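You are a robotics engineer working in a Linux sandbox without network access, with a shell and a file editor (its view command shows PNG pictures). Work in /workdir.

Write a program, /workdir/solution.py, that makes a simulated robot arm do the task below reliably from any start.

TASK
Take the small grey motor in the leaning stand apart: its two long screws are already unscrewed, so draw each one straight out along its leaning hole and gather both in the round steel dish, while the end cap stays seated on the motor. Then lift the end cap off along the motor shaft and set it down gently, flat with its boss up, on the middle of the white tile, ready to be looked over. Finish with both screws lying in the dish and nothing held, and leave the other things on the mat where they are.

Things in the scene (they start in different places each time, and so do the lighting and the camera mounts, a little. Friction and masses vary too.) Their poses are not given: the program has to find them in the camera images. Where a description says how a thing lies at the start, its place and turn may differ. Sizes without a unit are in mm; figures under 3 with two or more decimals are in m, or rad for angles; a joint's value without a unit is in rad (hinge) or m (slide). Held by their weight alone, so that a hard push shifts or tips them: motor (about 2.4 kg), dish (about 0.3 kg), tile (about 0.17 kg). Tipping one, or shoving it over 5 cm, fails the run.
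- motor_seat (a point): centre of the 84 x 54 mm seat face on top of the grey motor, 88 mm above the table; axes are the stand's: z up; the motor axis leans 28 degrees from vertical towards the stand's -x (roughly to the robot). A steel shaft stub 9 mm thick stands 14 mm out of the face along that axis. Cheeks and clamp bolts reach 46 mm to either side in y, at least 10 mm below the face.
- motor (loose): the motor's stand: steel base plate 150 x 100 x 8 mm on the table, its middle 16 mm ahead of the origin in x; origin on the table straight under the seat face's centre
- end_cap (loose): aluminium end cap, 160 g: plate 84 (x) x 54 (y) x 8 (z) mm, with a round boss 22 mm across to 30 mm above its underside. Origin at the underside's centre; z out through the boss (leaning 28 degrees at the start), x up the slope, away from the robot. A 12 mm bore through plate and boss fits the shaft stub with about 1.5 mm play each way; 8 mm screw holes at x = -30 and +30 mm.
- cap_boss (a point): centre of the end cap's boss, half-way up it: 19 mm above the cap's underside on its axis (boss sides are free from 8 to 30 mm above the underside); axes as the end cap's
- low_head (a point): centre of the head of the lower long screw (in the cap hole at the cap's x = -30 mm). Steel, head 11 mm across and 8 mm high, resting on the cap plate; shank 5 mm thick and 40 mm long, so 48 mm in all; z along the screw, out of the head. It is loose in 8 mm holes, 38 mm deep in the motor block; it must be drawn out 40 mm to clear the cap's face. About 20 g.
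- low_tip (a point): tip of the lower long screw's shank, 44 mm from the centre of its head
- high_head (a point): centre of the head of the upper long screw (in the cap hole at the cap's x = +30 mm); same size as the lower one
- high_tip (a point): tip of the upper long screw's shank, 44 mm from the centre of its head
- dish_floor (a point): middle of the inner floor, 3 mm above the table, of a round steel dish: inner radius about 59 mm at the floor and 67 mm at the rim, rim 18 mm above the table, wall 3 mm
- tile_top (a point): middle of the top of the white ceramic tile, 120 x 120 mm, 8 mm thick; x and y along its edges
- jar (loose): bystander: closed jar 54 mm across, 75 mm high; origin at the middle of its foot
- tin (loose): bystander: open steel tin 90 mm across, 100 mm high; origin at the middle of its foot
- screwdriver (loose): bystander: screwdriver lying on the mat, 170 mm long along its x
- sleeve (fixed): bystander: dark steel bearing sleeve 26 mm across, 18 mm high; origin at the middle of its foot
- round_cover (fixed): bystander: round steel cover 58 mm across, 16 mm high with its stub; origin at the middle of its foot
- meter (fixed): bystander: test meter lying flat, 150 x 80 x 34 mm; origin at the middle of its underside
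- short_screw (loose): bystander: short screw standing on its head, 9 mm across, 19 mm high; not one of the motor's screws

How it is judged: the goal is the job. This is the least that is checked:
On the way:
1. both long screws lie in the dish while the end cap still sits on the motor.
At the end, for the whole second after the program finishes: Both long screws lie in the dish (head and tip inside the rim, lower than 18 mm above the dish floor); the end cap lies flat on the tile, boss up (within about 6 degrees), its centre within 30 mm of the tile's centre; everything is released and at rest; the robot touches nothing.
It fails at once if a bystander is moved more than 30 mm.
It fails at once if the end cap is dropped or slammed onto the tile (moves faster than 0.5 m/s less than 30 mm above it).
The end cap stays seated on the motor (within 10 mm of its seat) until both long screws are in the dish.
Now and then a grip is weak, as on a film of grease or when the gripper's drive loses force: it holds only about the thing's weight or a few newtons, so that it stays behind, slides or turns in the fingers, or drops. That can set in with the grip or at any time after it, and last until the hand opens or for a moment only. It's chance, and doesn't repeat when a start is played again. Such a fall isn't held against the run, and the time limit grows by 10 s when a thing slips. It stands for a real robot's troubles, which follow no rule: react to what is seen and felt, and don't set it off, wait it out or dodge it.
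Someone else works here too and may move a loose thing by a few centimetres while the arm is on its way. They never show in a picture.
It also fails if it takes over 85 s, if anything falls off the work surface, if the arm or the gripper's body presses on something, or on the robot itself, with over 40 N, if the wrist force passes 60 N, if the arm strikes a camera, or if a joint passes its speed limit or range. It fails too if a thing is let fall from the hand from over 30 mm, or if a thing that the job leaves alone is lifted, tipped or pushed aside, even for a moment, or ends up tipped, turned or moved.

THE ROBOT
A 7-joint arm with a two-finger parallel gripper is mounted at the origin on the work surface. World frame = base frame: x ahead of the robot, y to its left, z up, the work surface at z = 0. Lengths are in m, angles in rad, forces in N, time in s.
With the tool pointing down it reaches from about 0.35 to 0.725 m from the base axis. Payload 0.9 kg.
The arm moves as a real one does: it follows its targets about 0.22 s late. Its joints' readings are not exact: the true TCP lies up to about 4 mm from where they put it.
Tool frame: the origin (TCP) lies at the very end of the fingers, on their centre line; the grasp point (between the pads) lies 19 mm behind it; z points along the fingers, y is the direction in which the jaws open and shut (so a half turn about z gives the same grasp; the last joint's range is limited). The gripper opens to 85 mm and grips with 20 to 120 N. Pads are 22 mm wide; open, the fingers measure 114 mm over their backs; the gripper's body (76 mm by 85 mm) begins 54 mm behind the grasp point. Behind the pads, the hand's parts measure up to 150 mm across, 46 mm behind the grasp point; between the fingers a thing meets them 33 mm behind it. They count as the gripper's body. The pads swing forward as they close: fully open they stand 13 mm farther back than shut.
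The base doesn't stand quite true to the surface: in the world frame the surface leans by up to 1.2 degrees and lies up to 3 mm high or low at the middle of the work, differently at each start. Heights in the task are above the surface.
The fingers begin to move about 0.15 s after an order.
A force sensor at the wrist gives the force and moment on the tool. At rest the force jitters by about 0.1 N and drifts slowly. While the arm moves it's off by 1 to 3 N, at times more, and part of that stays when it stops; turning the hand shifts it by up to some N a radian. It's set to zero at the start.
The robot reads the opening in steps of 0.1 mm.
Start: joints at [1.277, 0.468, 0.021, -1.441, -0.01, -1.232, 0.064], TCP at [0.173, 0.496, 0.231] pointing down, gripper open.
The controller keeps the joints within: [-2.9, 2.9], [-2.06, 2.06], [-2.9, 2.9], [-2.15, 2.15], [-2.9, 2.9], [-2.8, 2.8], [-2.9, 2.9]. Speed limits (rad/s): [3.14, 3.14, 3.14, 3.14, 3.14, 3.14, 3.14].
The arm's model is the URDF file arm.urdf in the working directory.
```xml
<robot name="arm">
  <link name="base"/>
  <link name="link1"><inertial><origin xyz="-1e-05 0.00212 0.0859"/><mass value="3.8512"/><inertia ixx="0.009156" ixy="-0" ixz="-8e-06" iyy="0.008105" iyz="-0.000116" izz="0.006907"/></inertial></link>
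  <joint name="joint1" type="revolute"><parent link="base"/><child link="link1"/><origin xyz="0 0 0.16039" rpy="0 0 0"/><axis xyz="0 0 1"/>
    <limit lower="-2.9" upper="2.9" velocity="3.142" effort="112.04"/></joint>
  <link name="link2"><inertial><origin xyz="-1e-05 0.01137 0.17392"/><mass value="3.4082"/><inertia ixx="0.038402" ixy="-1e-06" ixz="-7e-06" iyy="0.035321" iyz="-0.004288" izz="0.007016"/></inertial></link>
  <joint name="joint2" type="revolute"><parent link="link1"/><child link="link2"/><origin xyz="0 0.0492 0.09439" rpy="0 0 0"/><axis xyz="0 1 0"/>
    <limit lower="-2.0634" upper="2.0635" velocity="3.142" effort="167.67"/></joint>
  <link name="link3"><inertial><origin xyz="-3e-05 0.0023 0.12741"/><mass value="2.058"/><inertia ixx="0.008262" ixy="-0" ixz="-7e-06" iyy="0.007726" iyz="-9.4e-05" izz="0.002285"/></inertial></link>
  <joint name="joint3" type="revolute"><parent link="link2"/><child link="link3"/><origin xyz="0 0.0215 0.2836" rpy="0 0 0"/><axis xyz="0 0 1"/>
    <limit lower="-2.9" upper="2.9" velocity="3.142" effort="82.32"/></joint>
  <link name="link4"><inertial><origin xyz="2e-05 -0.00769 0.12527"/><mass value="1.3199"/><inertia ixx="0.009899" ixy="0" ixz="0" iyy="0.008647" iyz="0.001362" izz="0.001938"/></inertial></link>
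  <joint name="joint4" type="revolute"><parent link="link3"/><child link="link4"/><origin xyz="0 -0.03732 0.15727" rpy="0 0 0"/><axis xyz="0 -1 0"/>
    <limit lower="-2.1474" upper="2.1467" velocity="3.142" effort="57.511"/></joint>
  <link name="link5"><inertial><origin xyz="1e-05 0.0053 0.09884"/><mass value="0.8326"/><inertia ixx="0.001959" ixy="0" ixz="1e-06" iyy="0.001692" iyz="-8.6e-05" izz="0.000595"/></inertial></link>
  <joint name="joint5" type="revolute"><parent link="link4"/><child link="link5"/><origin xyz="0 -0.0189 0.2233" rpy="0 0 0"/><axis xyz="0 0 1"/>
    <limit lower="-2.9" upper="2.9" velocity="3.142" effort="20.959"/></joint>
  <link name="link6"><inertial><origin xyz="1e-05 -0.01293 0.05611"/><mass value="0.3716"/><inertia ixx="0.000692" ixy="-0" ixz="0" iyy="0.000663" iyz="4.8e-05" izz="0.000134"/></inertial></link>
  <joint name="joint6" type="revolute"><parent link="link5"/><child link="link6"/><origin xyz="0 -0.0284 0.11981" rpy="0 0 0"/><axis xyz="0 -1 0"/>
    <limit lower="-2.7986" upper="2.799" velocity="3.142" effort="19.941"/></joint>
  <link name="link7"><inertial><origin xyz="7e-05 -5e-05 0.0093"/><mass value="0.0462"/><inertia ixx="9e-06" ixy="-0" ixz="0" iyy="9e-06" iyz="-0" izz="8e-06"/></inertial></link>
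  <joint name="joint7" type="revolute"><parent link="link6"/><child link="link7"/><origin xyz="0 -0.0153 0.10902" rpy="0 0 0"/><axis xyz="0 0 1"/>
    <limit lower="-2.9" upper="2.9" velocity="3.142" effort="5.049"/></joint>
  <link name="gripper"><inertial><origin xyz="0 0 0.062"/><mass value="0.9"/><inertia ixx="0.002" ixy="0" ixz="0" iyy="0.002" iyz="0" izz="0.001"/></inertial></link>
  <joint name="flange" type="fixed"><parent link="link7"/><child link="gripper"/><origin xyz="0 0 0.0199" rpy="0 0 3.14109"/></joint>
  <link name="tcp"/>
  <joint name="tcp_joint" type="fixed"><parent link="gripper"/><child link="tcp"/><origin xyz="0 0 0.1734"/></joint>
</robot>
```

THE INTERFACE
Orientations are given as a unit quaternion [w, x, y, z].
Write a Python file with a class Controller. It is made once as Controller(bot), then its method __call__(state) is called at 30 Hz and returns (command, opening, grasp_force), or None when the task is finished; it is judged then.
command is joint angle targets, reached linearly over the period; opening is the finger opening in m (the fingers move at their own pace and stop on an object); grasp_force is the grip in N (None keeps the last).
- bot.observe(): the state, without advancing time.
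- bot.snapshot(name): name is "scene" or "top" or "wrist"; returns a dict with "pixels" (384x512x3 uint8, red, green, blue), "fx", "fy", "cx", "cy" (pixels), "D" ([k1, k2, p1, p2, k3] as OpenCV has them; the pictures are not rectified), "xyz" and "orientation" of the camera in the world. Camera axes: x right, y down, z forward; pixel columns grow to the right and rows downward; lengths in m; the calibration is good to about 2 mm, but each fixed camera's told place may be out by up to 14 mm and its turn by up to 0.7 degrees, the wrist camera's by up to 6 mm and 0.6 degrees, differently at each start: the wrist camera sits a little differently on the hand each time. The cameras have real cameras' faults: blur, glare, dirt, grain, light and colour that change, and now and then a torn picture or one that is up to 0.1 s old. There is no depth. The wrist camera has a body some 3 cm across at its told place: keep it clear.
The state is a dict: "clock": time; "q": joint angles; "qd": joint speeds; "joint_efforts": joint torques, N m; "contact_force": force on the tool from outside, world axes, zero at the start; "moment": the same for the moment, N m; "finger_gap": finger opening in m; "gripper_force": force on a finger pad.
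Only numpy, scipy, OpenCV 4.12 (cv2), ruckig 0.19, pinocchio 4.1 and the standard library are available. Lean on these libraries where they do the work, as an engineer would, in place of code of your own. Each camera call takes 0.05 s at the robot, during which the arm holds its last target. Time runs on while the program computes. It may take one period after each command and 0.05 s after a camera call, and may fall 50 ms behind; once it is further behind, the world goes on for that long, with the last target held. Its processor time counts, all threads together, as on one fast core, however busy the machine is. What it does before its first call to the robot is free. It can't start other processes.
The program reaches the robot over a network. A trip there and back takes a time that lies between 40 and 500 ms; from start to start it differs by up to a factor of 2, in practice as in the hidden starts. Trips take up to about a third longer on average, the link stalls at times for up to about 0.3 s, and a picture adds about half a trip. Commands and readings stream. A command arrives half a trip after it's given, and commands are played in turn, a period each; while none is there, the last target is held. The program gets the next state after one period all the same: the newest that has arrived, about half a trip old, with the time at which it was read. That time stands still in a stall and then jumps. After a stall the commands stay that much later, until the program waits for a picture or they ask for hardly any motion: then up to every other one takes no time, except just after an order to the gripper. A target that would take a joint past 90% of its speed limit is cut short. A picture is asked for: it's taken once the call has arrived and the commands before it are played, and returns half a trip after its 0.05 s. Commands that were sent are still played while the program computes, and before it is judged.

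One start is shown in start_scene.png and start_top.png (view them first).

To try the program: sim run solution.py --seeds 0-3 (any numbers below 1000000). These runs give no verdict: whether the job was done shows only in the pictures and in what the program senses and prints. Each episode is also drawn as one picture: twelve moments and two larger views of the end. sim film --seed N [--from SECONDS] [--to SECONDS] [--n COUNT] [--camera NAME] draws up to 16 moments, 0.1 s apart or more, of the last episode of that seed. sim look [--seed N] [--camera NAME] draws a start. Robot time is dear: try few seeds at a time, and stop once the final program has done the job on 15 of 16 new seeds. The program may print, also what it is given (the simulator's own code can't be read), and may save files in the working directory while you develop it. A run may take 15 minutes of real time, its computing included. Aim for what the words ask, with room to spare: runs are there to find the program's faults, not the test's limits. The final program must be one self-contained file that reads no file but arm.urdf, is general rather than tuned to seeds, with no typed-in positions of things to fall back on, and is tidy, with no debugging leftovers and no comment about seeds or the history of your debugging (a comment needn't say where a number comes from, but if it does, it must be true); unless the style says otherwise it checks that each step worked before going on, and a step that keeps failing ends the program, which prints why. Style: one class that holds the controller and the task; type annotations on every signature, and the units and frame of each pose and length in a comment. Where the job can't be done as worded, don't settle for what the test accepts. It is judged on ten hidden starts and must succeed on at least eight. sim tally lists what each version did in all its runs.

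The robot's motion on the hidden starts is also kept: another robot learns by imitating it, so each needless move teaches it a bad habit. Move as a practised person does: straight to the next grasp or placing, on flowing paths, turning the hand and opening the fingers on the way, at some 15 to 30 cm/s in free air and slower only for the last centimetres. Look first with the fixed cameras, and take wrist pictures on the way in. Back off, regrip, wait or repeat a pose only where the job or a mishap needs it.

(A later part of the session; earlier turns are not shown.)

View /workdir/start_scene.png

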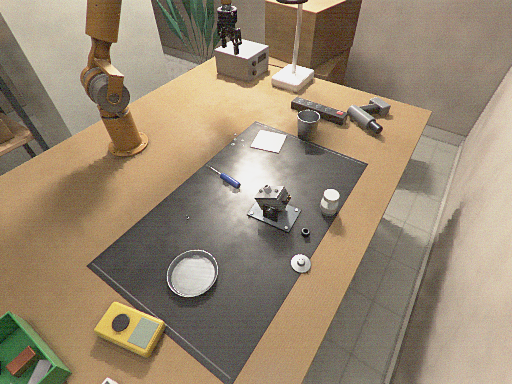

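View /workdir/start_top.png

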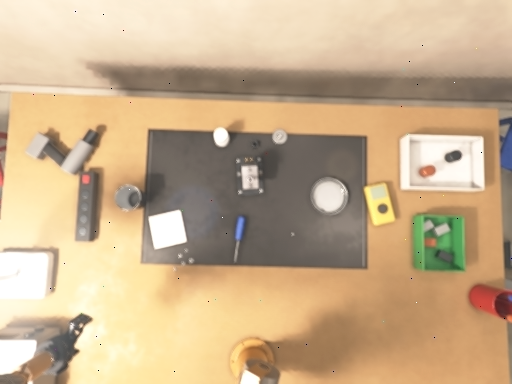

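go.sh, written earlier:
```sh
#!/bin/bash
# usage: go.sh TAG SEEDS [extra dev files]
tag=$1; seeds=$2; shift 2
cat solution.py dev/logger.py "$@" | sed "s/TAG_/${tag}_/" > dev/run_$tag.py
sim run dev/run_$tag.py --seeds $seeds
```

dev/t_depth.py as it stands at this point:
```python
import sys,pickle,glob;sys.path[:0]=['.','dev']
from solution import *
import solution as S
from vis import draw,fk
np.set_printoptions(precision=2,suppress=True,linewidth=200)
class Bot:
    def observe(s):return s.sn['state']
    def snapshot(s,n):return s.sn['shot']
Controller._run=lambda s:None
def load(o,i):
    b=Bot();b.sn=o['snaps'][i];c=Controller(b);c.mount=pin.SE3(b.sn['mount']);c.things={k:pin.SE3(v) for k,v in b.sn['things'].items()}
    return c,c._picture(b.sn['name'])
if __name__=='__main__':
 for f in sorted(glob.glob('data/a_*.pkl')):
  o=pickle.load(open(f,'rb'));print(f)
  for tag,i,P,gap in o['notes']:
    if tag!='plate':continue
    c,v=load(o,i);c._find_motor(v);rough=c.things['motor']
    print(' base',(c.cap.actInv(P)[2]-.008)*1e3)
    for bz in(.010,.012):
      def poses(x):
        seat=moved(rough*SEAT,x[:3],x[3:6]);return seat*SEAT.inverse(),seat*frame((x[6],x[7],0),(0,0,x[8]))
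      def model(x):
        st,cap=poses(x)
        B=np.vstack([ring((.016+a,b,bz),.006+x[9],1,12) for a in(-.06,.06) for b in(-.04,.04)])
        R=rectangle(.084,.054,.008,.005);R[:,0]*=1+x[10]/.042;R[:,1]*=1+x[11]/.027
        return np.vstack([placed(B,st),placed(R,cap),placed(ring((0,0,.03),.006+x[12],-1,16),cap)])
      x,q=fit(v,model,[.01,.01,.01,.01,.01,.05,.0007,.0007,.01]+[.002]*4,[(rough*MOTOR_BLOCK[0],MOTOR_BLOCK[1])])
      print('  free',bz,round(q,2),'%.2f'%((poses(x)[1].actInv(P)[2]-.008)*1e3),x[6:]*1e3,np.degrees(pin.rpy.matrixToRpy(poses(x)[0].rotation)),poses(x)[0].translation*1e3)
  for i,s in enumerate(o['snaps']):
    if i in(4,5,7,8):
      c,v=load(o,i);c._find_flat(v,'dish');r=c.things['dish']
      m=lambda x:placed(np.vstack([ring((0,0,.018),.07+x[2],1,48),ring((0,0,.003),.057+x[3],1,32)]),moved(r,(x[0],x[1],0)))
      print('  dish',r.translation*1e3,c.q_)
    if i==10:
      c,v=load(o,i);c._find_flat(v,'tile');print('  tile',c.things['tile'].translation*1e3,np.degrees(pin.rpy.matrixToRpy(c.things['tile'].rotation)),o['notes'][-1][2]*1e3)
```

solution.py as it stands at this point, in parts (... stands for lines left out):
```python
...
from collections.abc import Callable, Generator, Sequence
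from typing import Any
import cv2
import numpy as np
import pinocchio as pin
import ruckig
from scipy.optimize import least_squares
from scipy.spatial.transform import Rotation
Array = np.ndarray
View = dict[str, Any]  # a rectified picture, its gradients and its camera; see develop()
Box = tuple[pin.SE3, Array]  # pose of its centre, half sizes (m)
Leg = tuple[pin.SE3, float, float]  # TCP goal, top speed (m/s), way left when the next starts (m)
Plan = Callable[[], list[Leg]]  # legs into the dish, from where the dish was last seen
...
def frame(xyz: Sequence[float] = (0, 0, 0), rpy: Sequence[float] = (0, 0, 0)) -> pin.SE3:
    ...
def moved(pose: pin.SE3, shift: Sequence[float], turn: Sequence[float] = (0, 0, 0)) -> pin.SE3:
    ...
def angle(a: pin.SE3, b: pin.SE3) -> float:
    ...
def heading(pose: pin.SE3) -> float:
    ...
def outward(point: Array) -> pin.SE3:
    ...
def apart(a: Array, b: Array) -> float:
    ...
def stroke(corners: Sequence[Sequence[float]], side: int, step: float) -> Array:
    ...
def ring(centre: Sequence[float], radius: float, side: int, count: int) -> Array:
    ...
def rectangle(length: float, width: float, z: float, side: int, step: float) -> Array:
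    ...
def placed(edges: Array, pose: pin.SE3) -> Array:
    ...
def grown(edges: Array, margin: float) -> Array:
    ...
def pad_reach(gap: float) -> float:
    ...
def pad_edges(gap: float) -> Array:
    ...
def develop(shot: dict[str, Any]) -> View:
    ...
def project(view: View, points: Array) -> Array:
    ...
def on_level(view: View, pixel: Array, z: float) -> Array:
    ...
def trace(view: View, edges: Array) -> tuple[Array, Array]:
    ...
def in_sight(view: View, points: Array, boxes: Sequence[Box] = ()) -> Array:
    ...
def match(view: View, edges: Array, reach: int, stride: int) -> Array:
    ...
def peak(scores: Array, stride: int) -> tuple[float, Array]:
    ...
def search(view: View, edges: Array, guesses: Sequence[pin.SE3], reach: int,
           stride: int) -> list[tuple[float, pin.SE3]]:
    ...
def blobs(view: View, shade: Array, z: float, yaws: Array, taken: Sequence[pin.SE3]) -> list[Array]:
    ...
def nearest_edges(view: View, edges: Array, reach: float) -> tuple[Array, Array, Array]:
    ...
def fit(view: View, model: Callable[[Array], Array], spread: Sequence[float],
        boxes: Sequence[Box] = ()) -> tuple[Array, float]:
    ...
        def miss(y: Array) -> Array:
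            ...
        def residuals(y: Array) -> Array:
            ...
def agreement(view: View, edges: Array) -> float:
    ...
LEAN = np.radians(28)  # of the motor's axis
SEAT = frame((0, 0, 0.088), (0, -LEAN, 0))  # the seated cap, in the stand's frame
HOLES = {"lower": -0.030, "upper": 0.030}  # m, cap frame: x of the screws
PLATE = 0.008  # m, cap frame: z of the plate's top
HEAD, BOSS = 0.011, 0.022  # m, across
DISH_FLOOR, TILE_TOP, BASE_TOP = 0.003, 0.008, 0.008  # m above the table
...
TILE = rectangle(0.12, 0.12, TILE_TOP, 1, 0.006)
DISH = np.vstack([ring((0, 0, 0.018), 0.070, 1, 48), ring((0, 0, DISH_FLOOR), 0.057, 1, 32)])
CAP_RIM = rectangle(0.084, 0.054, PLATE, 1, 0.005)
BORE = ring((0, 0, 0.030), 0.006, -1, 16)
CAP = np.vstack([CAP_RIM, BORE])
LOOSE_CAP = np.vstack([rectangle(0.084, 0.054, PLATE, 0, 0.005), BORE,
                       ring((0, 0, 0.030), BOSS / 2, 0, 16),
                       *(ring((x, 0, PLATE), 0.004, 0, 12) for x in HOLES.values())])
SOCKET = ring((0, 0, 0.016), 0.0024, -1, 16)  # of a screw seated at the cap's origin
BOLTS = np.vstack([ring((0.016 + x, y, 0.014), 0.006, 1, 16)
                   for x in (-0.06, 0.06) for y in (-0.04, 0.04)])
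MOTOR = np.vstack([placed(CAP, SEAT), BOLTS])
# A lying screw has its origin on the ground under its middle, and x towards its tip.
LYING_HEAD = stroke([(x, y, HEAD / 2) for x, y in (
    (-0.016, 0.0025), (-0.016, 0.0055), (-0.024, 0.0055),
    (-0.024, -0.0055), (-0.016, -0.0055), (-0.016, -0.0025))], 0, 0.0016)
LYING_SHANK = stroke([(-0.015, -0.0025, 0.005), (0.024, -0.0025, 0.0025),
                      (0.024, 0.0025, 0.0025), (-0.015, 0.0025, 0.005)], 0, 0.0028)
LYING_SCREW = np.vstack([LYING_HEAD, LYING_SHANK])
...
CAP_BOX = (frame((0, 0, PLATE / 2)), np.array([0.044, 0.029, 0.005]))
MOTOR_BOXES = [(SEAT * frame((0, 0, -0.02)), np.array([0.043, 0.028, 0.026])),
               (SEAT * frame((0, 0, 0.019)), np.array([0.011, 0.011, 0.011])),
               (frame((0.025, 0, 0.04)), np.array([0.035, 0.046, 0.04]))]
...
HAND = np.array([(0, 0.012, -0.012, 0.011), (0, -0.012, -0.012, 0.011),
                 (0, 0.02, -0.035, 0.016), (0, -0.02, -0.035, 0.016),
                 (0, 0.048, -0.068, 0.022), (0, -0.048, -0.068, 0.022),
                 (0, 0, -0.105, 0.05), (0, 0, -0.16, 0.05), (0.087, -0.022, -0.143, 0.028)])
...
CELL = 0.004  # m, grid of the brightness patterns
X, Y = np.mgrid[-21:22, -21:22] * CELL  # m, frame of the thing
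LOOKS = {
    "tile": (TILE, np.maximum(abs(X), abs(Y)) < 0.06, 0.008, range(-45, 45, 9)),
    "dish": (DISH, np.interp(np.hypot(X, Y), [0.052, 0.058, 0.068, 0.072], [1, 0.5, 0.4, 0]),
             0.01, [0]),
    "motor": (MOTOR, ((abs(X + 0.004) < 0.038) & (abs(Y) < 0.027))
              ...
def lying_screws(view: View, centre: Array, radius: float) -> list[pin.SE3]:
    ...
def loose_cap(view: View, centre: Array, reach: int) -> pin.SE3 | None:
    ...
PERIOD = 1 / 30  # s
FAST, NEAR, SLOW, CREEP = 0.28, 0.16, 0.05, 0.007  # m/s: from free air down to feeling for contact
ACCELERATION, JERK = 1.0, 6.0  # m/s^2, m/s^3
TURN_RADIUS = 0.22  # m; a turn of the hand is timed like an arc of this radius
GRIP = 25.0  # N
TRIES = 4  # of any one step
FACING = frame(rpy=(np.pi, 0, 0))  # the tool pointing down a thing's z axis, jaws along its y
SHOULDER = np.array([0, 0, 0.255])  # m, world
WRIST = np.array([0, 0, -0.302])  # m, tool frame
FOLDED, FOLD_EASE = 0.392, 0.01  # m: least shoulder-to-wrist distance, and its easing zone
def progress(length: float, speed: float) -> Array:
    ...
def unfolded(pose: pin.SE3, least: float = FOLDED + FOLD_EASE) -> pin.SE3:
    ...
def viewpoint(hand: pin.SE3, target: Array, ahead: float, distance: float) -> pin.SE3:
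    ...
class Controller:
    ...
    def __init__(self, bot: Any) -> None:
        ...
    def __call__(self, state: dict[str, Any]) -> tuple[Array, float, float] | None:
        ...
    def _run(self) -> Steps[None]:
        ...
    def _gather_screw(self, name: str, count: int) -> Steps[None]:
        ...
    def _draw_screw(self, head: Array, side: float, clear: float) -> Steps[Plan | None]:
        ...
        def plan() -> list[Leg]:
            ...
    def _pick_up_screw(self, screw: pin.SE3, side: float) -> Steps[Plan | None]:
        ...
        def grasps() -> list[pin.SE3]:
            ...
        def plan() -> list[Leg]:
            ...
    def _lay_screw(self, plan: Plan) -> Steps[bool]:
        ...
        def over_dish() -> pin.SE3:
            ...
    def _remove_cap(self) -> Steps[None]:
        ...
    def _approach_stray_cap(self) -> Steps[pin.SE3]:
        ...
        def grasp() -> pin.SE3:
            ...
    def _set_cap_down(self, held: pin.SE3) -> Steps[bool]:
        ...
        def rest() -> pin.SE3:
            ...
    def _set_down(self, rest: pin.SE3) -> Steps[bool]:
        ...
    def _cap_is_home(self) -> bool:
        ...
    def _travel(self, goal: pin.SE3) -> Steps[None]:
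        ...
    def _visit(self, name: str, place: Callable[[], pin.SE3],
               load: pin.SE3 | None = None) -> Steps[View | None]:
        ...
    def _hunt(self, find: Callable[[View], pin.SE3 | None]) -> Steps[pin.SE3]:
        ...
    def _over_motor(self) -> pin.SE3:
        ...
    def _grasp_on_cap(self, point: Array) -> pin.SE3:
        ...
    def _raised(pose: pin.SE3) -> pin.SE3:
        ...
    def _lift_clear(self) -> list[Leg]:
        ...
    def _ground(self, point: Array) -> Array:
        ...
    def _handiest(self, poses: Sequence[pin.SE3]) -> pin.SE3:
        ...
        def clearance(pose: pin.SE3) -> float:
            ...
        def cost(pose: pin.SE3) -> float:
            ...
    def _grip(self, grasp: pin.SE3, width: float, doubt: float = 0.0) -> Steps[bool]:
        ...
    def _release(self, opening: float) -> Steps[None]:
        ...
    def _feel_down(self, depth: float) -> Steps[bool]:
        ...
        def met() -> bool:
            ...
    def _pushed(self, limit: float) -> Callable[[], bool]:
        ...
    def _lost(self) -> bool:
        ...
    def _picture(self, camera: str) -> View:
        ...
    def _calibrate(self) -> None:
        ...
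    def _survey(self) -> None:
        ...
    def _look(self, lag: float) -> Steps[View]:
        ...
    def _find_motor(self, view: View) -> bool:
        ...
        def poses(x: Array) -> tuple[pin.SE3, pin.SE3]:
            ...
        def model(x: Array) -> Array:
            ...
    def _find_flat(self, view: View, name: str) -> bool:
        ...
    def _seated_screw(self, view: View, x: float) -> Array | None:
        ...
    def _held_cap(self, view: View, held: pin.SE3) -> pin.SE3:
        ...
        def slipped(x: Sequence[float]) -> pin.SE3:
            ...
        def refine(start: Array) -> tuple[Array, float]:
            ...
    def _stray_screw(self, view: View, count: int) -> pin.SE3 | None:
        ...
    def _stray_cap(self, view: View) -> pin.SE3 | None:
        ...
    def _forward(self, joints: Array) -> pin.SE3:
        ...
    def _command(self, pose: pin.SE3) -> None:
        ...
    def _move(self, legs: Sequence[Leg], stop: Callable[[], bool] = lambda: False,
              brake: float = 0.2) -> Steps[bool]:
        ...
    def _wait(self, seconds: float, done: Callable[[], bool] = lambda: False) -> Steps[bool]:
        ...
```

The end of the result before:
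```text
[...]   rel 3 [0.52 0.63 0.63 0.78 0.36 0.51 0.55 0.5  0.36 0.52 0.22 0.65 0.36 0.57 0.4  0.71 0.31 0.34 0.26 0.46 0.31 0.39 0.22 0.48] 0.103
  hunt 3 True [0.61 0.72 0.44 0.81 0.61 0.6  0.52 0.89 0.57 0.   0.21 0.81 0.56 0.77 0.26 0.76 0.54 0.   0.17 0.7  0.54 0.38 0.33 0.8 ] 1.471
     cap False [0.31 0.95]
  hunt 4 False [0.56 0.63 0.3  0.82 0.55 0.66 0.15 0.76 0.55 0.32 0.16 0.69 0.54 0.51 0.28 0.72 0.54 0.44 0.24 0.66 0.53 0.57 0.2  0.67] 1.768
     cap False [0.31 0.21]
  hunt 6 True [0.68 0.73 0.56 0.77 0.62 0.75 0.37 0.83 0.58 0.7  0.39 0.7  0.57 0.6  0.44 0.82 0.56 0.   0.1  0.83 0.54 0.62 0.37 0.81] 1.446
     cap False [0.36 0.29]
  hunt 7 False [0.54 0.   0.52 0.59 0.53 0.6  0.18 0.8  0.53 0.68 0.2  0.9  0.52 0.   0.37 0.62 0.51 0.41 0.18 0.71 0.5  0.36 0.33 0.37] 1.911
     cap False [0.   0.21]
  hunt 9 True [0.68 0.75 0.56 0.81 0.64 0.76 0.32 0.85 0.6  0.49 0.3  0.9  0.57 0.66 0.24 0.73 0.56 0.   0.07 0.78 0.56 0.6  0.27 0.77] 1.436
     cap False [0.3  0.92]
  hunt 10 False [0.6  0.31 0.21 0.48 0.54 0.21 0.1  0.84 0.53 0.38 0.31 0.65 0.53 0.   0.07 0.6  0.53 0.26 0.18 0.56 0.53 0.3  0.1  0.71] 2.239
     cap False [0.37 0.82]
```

```bash
cd /workdir; sed -i 's/ring((0.016 + x, y, 0.014), 0.006, 1, 16)/ring((0.016 + x, y, 0.0155), 0.006, 1, 16)/' solution.py
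sed -i 's/round(getattr(s,.q_.,0),2)/np.round(s.q_,2)/g' dev/logger.py
cat > dev/drops.py <<'E'

_Log=Controller
class Controller(_Log):
    def touch(s,tag,start,d,n):
        yield from s._wait(.6)
        f0=s.state['contact_force'].copy();t0=len(s.trace)
        hit=lambda:-(s.state['contact_force']-f0)@d>2.5
        yield from s._move([(moved(start,d*n),.003,0)],hit,1)
        yield from s._wait(.3)
        rec=np.array([[(s._forward(st['q']).translation-start.translation)@d,-(st['contact_force']-f0)@d,(c[:3,3]-start.translation)@d] for st,c,_ in s.trace[t0:]])
        i=np.argmax(rec[:,1]>1.5)
        P=start.translation+d*rec[i,0]
        s.say(tag,'err %.2f'%(1e3*(s.cap.actInv(P)[2]-.008)))
        s.notes.append((tag,len(s.snaps)-1,P,s.state['finger_gap']))
    def drop(s,goal,dist):
        p0=s.pose.translation.copy();legs,s.way_out=[*s.way_out,(goal,FAST,0)],[]
        def st():
            if s.pose.translation[2]>p0[2]+.03 and np.linalg.norm(s.pose.translation-p0)>dist:s.opening=.04
            if s.state['finger_gap']>s.held_gap+.004:return True
            s.lost_at=s._forward(s.state['q']).translation;return False
        yield from s._move(legs,st);s.held_gap=0
        n=[0]
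        def f(v):
            n[0]+=1;s.notes.append(('hunt',len(s.snaps)-1,s.lost_at,0));return frame(s.lost_at) if n[0]==2 else None
        yield from s._hunt(f)
    def _run(s):
        s._survey();s._calibrate()
        rng=np.random.default_rng(int(abs(s.things['dish'].translation[0])*1e6))
        for name,x in HOLES.items():
            s.opening=.026
            v=yield from s._visit('motor',s._over_motor);h=s._seated_screw(v,x);print(h)
            if name=='lower':
                g=s._grasp_on_cap(np.array([*h[:2],PLATE+.003]))
                yield from s._move([(g*frame((0,0,-.03)),NEAR,.018),(g,SLOW,0)])
                yield from s.touch('plate',g,g.rotation[:,2].copy(),.008)
            plan=yield from s._draw_screw(h,0,.0022)
            d=rng.uniform(.07,.2);print('drop at',d)
            yield from s.drop(viewpoint(plan()[-1][0],s.things['dish'].translation,0,.135),d)
        s.opening=.038
        yield from s._visit('motor',s._over_motor)
        yield from s._grip(s._grasp_on_cap(np.array([0,0,PLATE+.004])),BOSS)
        ax=s.cap.rotation[:,2];s.way_out=[(moved(s.pose,.008*ax),SLOW,.005),(moved(s.pose,.065*ax),NEAR,.04)]
        d=rng.uniform(.06,.16);print('drop at',d)
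        yield from s.drop(frame(s.things['tile'].translation+(-.03,0,.115),(0,0,heading(s.cap)))*FACING,d)
E
dev/go.sh d 2 dev/drops.py
```

```text
seed 2: stopped at 9.38 s: the program stopped with an error, or used up its computing time (9.38 s, 0.42 s of it while the program computed)
  peaks (forces smoothed over 0.04 s; joint_speed as a share of its limit): {'wrist_N': 17.65, 'joint_speed': 0.2}
  printed:
    Traceback (most recent call last):
      File "/workdir/dev/run_d.py", line 1001, in __call__
        try:r=super().__call__(state)
              ~~~~~~~~~~~~~~~~^^^^^^^
      File "/workdir/dev/run_d.py", line 427, in __call__
        next(self.task)
        ~~~~^^^^^^^^^^^
      File "/workdir/dev/run_d.py", line 1050, in _run
        yield from s.drop(viewpoint(plan()[-1][0],s.things['dish'].translation,0,.135),d)
                                    ~~~~^^
    TypeError: 'NoneType' object is not callable
    4.2 motor True 0.88 [576.7 -55.2  87.8] [  0.4  -0.  -19.4]
    [-0.03072733 -0.00056586  0.012     ]
    8.3 plate err -1.12
    The grip missed.
    drop at 0.10064088429169779
seed 2 drawn, picture: /workdir/pics/film_11_2.png
1 run
```

```bash
cd /workdir; sed -i "s/^        s.notes.append((tag,len(s.snaps)-1,P,s.state\['finger_gap'\]))/&\n        yield from s._move([(moved(start,-.02*d),NEAR,0)]);yield from s._wait(.4)/" dev/drops.py; dev/go.sh d 3 dev/drops.py
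```

```text
seed 3: ran (31.78 s, 0.65 s of it while the program computed)
  peaks (forces smoothed over 0.04 s; joint_speed as a share of its limit): {'wrist_N': 14.66, 'joint_speed': 0.31}; upsets: ['dish was moved 25 mm at 11.7 s']
  printed:
    4.1 motor True 0.85 [635.8 -15.2  86.3] [ 0.2 -0.5  8.4]
    [-0.03072203 -0.00016785  0.012     ]
    8.1 plate err -0.88
    drop at 0.1768415972060006
    16.7 motor True 0.82 [635.7 -15.4  86.1] [ 0.3 -0.8  8.5]
    [ 0.02923601 -0.00011149  0.012     ]
    drop at 0.10928056751604467
    24.3 motor True 0.88 [635.6 -15.1  86. ] [ 0.2 -1.1  8.5]
    drop at 0.09848828399947196
    file 0.5017_-0.0025
seed 3 drawn, picture: /workdir/pics/film_12_3.png
1 run
```

```bash
cd /workdir; dev/go.sh d 4-6 dev/drops.py; cat > dev/showh.py <<'E'
import sys,pickle,glob,cv2,numpy as np
rows=[]
for f in sorted(glob.glob(f'data/d_*.pkl')):
    o=pickle.load(open(f,'rb'));H=[n[1] for n in o['notes'] if n[0]=='hunt'];print(f,H)
    rows+=[o['snaps'][i]['shot']['pixels'][:,:,::-1] for i in H if i in H[::2] or i==H[-1]]
rows+=[rows[0]*0]*(-len(rows)%4)
cv2.imwrite('pics/v.png',np.vstack([np.hstack(rows[i:i+4]) for i in range(0,len(rows),4)]))
E
python dev/showh.py
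```

View /workdir/pics/v.png

```text
seed 4: ran (32.9 s, 0.62 s of it while the program computed)
  peaks (forces smoothed over 0.04 s; joint_speed as a share of its limit): {'wrist_N': 15.19, 'joint_speed': 0.31}
  printed:
    4.4 motor True 0.97 [642.2  -3.4  89. ] [ -0.3   0.3 -12. ]
    [-0.03011794 -0.00032189  0.012     ]
    7.7 plate err 1.21
    drop at 0.11689252403901816
    16.1 motor True 0.99 [642.2  -3.3  89.2] [ -0.4   0.4 -12. ]
    [ 0.03007344 -0.00018064  0.012     ]
    drop at 0.1722801083045853
    25.2 motor True 0.97 [642.2  -3.4  89.1] [ -0.4   0.5 -12. ]
    drop at 0.08037860881472646
    file 0.5135_-0.0019
seed 5: ran (31.39 s, 0.63 s of it while the program computed)
  peaks (forces smoothed over 0.04 s; joint_speed as a share of its limit): {'wrist_N': 12.3, 'joint_speed': 0.36}
  printed:
    4.2 motor True 0.93 [665.9  13.4  86.3] [  0.7  -0.  -12.8]
    [-0.03016692 -0.00037982  0.012     ]
    7.5 plate err 0.97
    drop at 0.12370555727110041
    15.6 motor True 0.97 [665.8  13.3  86. ] [  1.1   0.  -12.8]
    [0.03004405 0.00012683 0.012     ]
    drop at 0.1543483861075846
    23.5 motor True 0.92 [665.8  13.3  86.1] [  1.2  -0.1 -12.7]
    drop at 0.13838820217436262
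    file 0.5107_-0.0041
seed 6: ran (33.45 s, 0.63 s of it while the program computed)
  peaks (forces smoothed over 0.04 s; joint_speed as a share of its limit): {'wrist_N': 15.11, 'joint_speed': 0.31}
  printed:
    4.3 motor True 0.99 [620.8 -10.3  89.3] [ 0.1  0.6 -0.8]
    [-0.03013477 -0.00033585  0.012     ]
    7.9 plate err 0.41
    drop at 0.18234705270050267
    16.8 motor True 0.97 [620.8 -10.4  89.3] [ 0.1  0.7 -0.8]
    [ 0.02988299 -0.00016036  0.012     ]
    drop at 0.1923062084947954
    25.6 motor True 0.99 [620.8 -10.4  89.6] [ 0.1  0.7 -0.8]
    drop at 0.08097337755966336
    file 0.5516_-0.0112
seed 4 drawn, picture: /workdir/pics/film_15_4.png
seed 5 drawn, picture: /workdir/pics/film_15_5.png
seed 6 drawn, picture: /workdir/pics/film_15_6.png
3 run
data/d_0.5017_-0.0025.pkl [4, 5, 7, 8, 10, 11]
data/d_0.5101_0.0036.pkl []
data/d_0.5107_-0.0041.pkl [4, 5, 7, 8, 10, 11]
data/d_0.5135_-0.0019.pkl [4, 5, 7, 8, 10, 11]
data/d_0.5516_-0.0112.pkl [4, 5, 7, 8, 10, 11]
```

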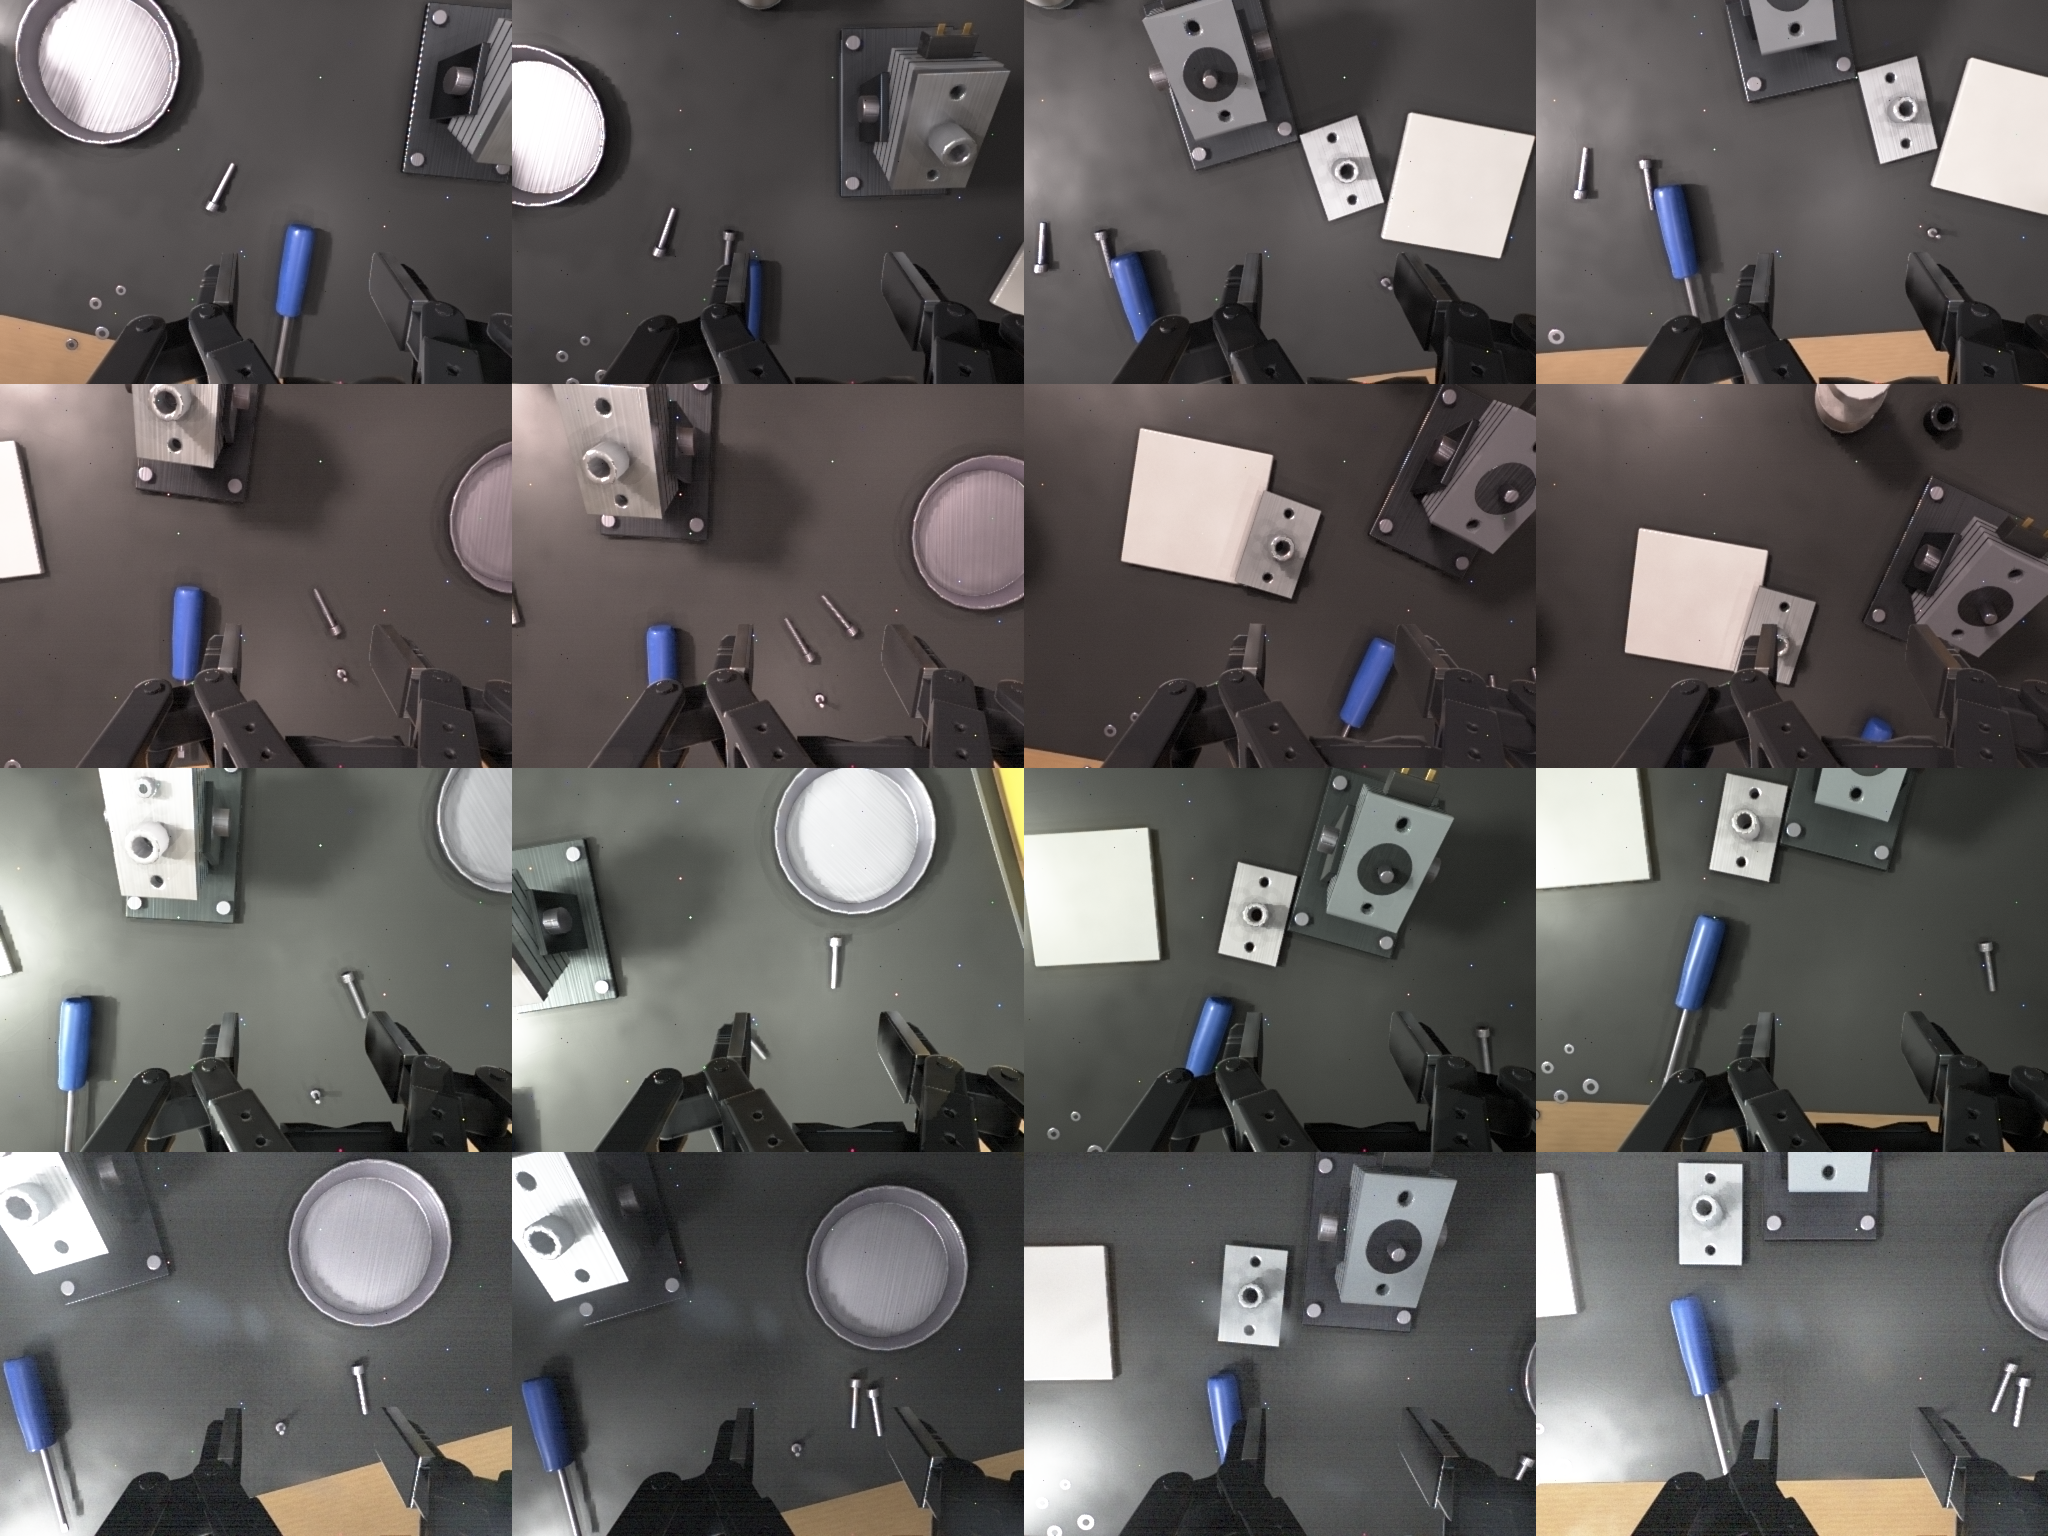

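```bash
cd /workdir; cat > dev/t_scr.py <<'E'
import sys,time;sys.path[:0]=['.','dev']
from t_depth import *
OUT=np.array([(-.016,.0025,.005),(-.016,.0055,.0055),(-.024,.0055,.0055),(-.024,-.0055,.0055),(-.016,-.0055,.0055),(-.016,-.0025,.005),(.024,-.0025,.0025),(.024,.0025,.0025),(-.016,.0025,.005)])
E=stroke(OUT,1,.002)
def cands(v,centre,rad):
    sc=v['K'][0,0]/v['pose'].actInv(centre)[2];c=project(v,centre);k=sc/1000
    n=int(rad*1000);M=np.array([[k,0,c[0]-k*n],[0,k,c[1]-k*n]])
    g=np.dstack(np.meshgrid(np.arange(-n-32,n+33)*.001,np.arange(-n-32,n+33)*.001,[.004],indexing='ij'))+centre
    uv=project(v,g).astype(np.float32)
    plan=cv2.remap(v['grey'],uv,None,cv2.INTER_LINEAR,borderMode=cv2.BORDER_REPLICATE)
    D=abs(plan-cv2.medianBlur(plan.clip(0,255).astype(np.uint8),25));D=np.sqrt(D+2)
    x,y=np.mgrid[-32:33,-32:33].astype(np.float32);res=[[],[]];yaws=np.radians(range(0,360,8))
    for a in yaws:
        u,w=np.cos(a)*x+np.sin(a)*y,np.cos(a)*y-np.sin(a)*x
        T=cv2.GaussianBlur((((abs(u)<24)&(abs(w)<2.5))|((abs(u+20)<4)&(abs(w)<5.5))).astype(np.float32),(0,0),.8)
        m=((abs(u)<31)&(abs(w)<10)).astype(np.float32)
        for r,im in zip(res,(plan,D)): r.append(np.nan_to_num(cv2.matchTemplate(im,T,cv2.TM_CCOEFF_NORMED,mask=m),posinf=0,neginf=0))
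    out=[]
    for r in res:
        r=abs(np.array(r)) if r is res[0] else np.array(r);s=r.max(0);o=[]
        s[~in_sight(v,g[32:-32,32:-32].reshape(-1,3)).reshape(s.shape)]=0
        for _ in range(4):
            i,j=np.unravel_index(s.argmax(),s.shape);P=frame(g[i+32,j+32]-(0,0,.004),(0,0,yaws[r[:,i,j].argmax()]))
            m=match(v,placed(E,P),2,1)
            o.append((s[i,j],m.max(),-m.min(),P));cv2.circle(s,(int(j),int(i)),14,0.,-1)
        out.append(o)
    return out
ims=[]
J=[]
for f in sorted(glob.glob('data/d_*.pkl')):
    o=pickle.load(open(f,'rb'));H=[n[1] for n in o['notes'] if n[0]=='hunt'];J+=[(o,i,.2) for i in H[0:6:2]]
for f in sorted(glob.glob('data/a_*.pkl')):
    o=pickle.load(open(f,'rb'));J+=[(o,i,.1) for i in (7,8)]
for o,i,rad in J:
    c,v=load(o,i);cen=on_level(v,v['K'][:2,2]+(20,0),c.things['motor'].translation[2])
    r=cands(v,cen,rad);im=cv2.cvtColor(v['grey'].clip(0,255).astype(np.uint8),cv2.COLOR_GRAY2BGR)
    for k,(oo,col) in enumerate(zip(r,[(0,0,255),(0,255,0)])):
        for s,a,b,P in oo:
            if s<.42:continue
            u=project(v,placed(E,P)[:,:3]);cv2.polylines(im,[u.astype(np.int32)],True,col)
            cv2.putText(im,'%d %d/%d'%(s*100,a*100,b*100),tuple((u.mean(0)+(8,14*k)).astype(int)),0,.42,col,1,cv2.LINE_AA)
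    ims.append(im)
cv2.imwrite('pics/v.png',np.vstack([np.hstack(ims[i:i+4]) for i in range(0,len(ims),4)]))
E
OMP_NUM_THREADS=1 python dev/t_scr.py
```

View /workdir/pics/v.png

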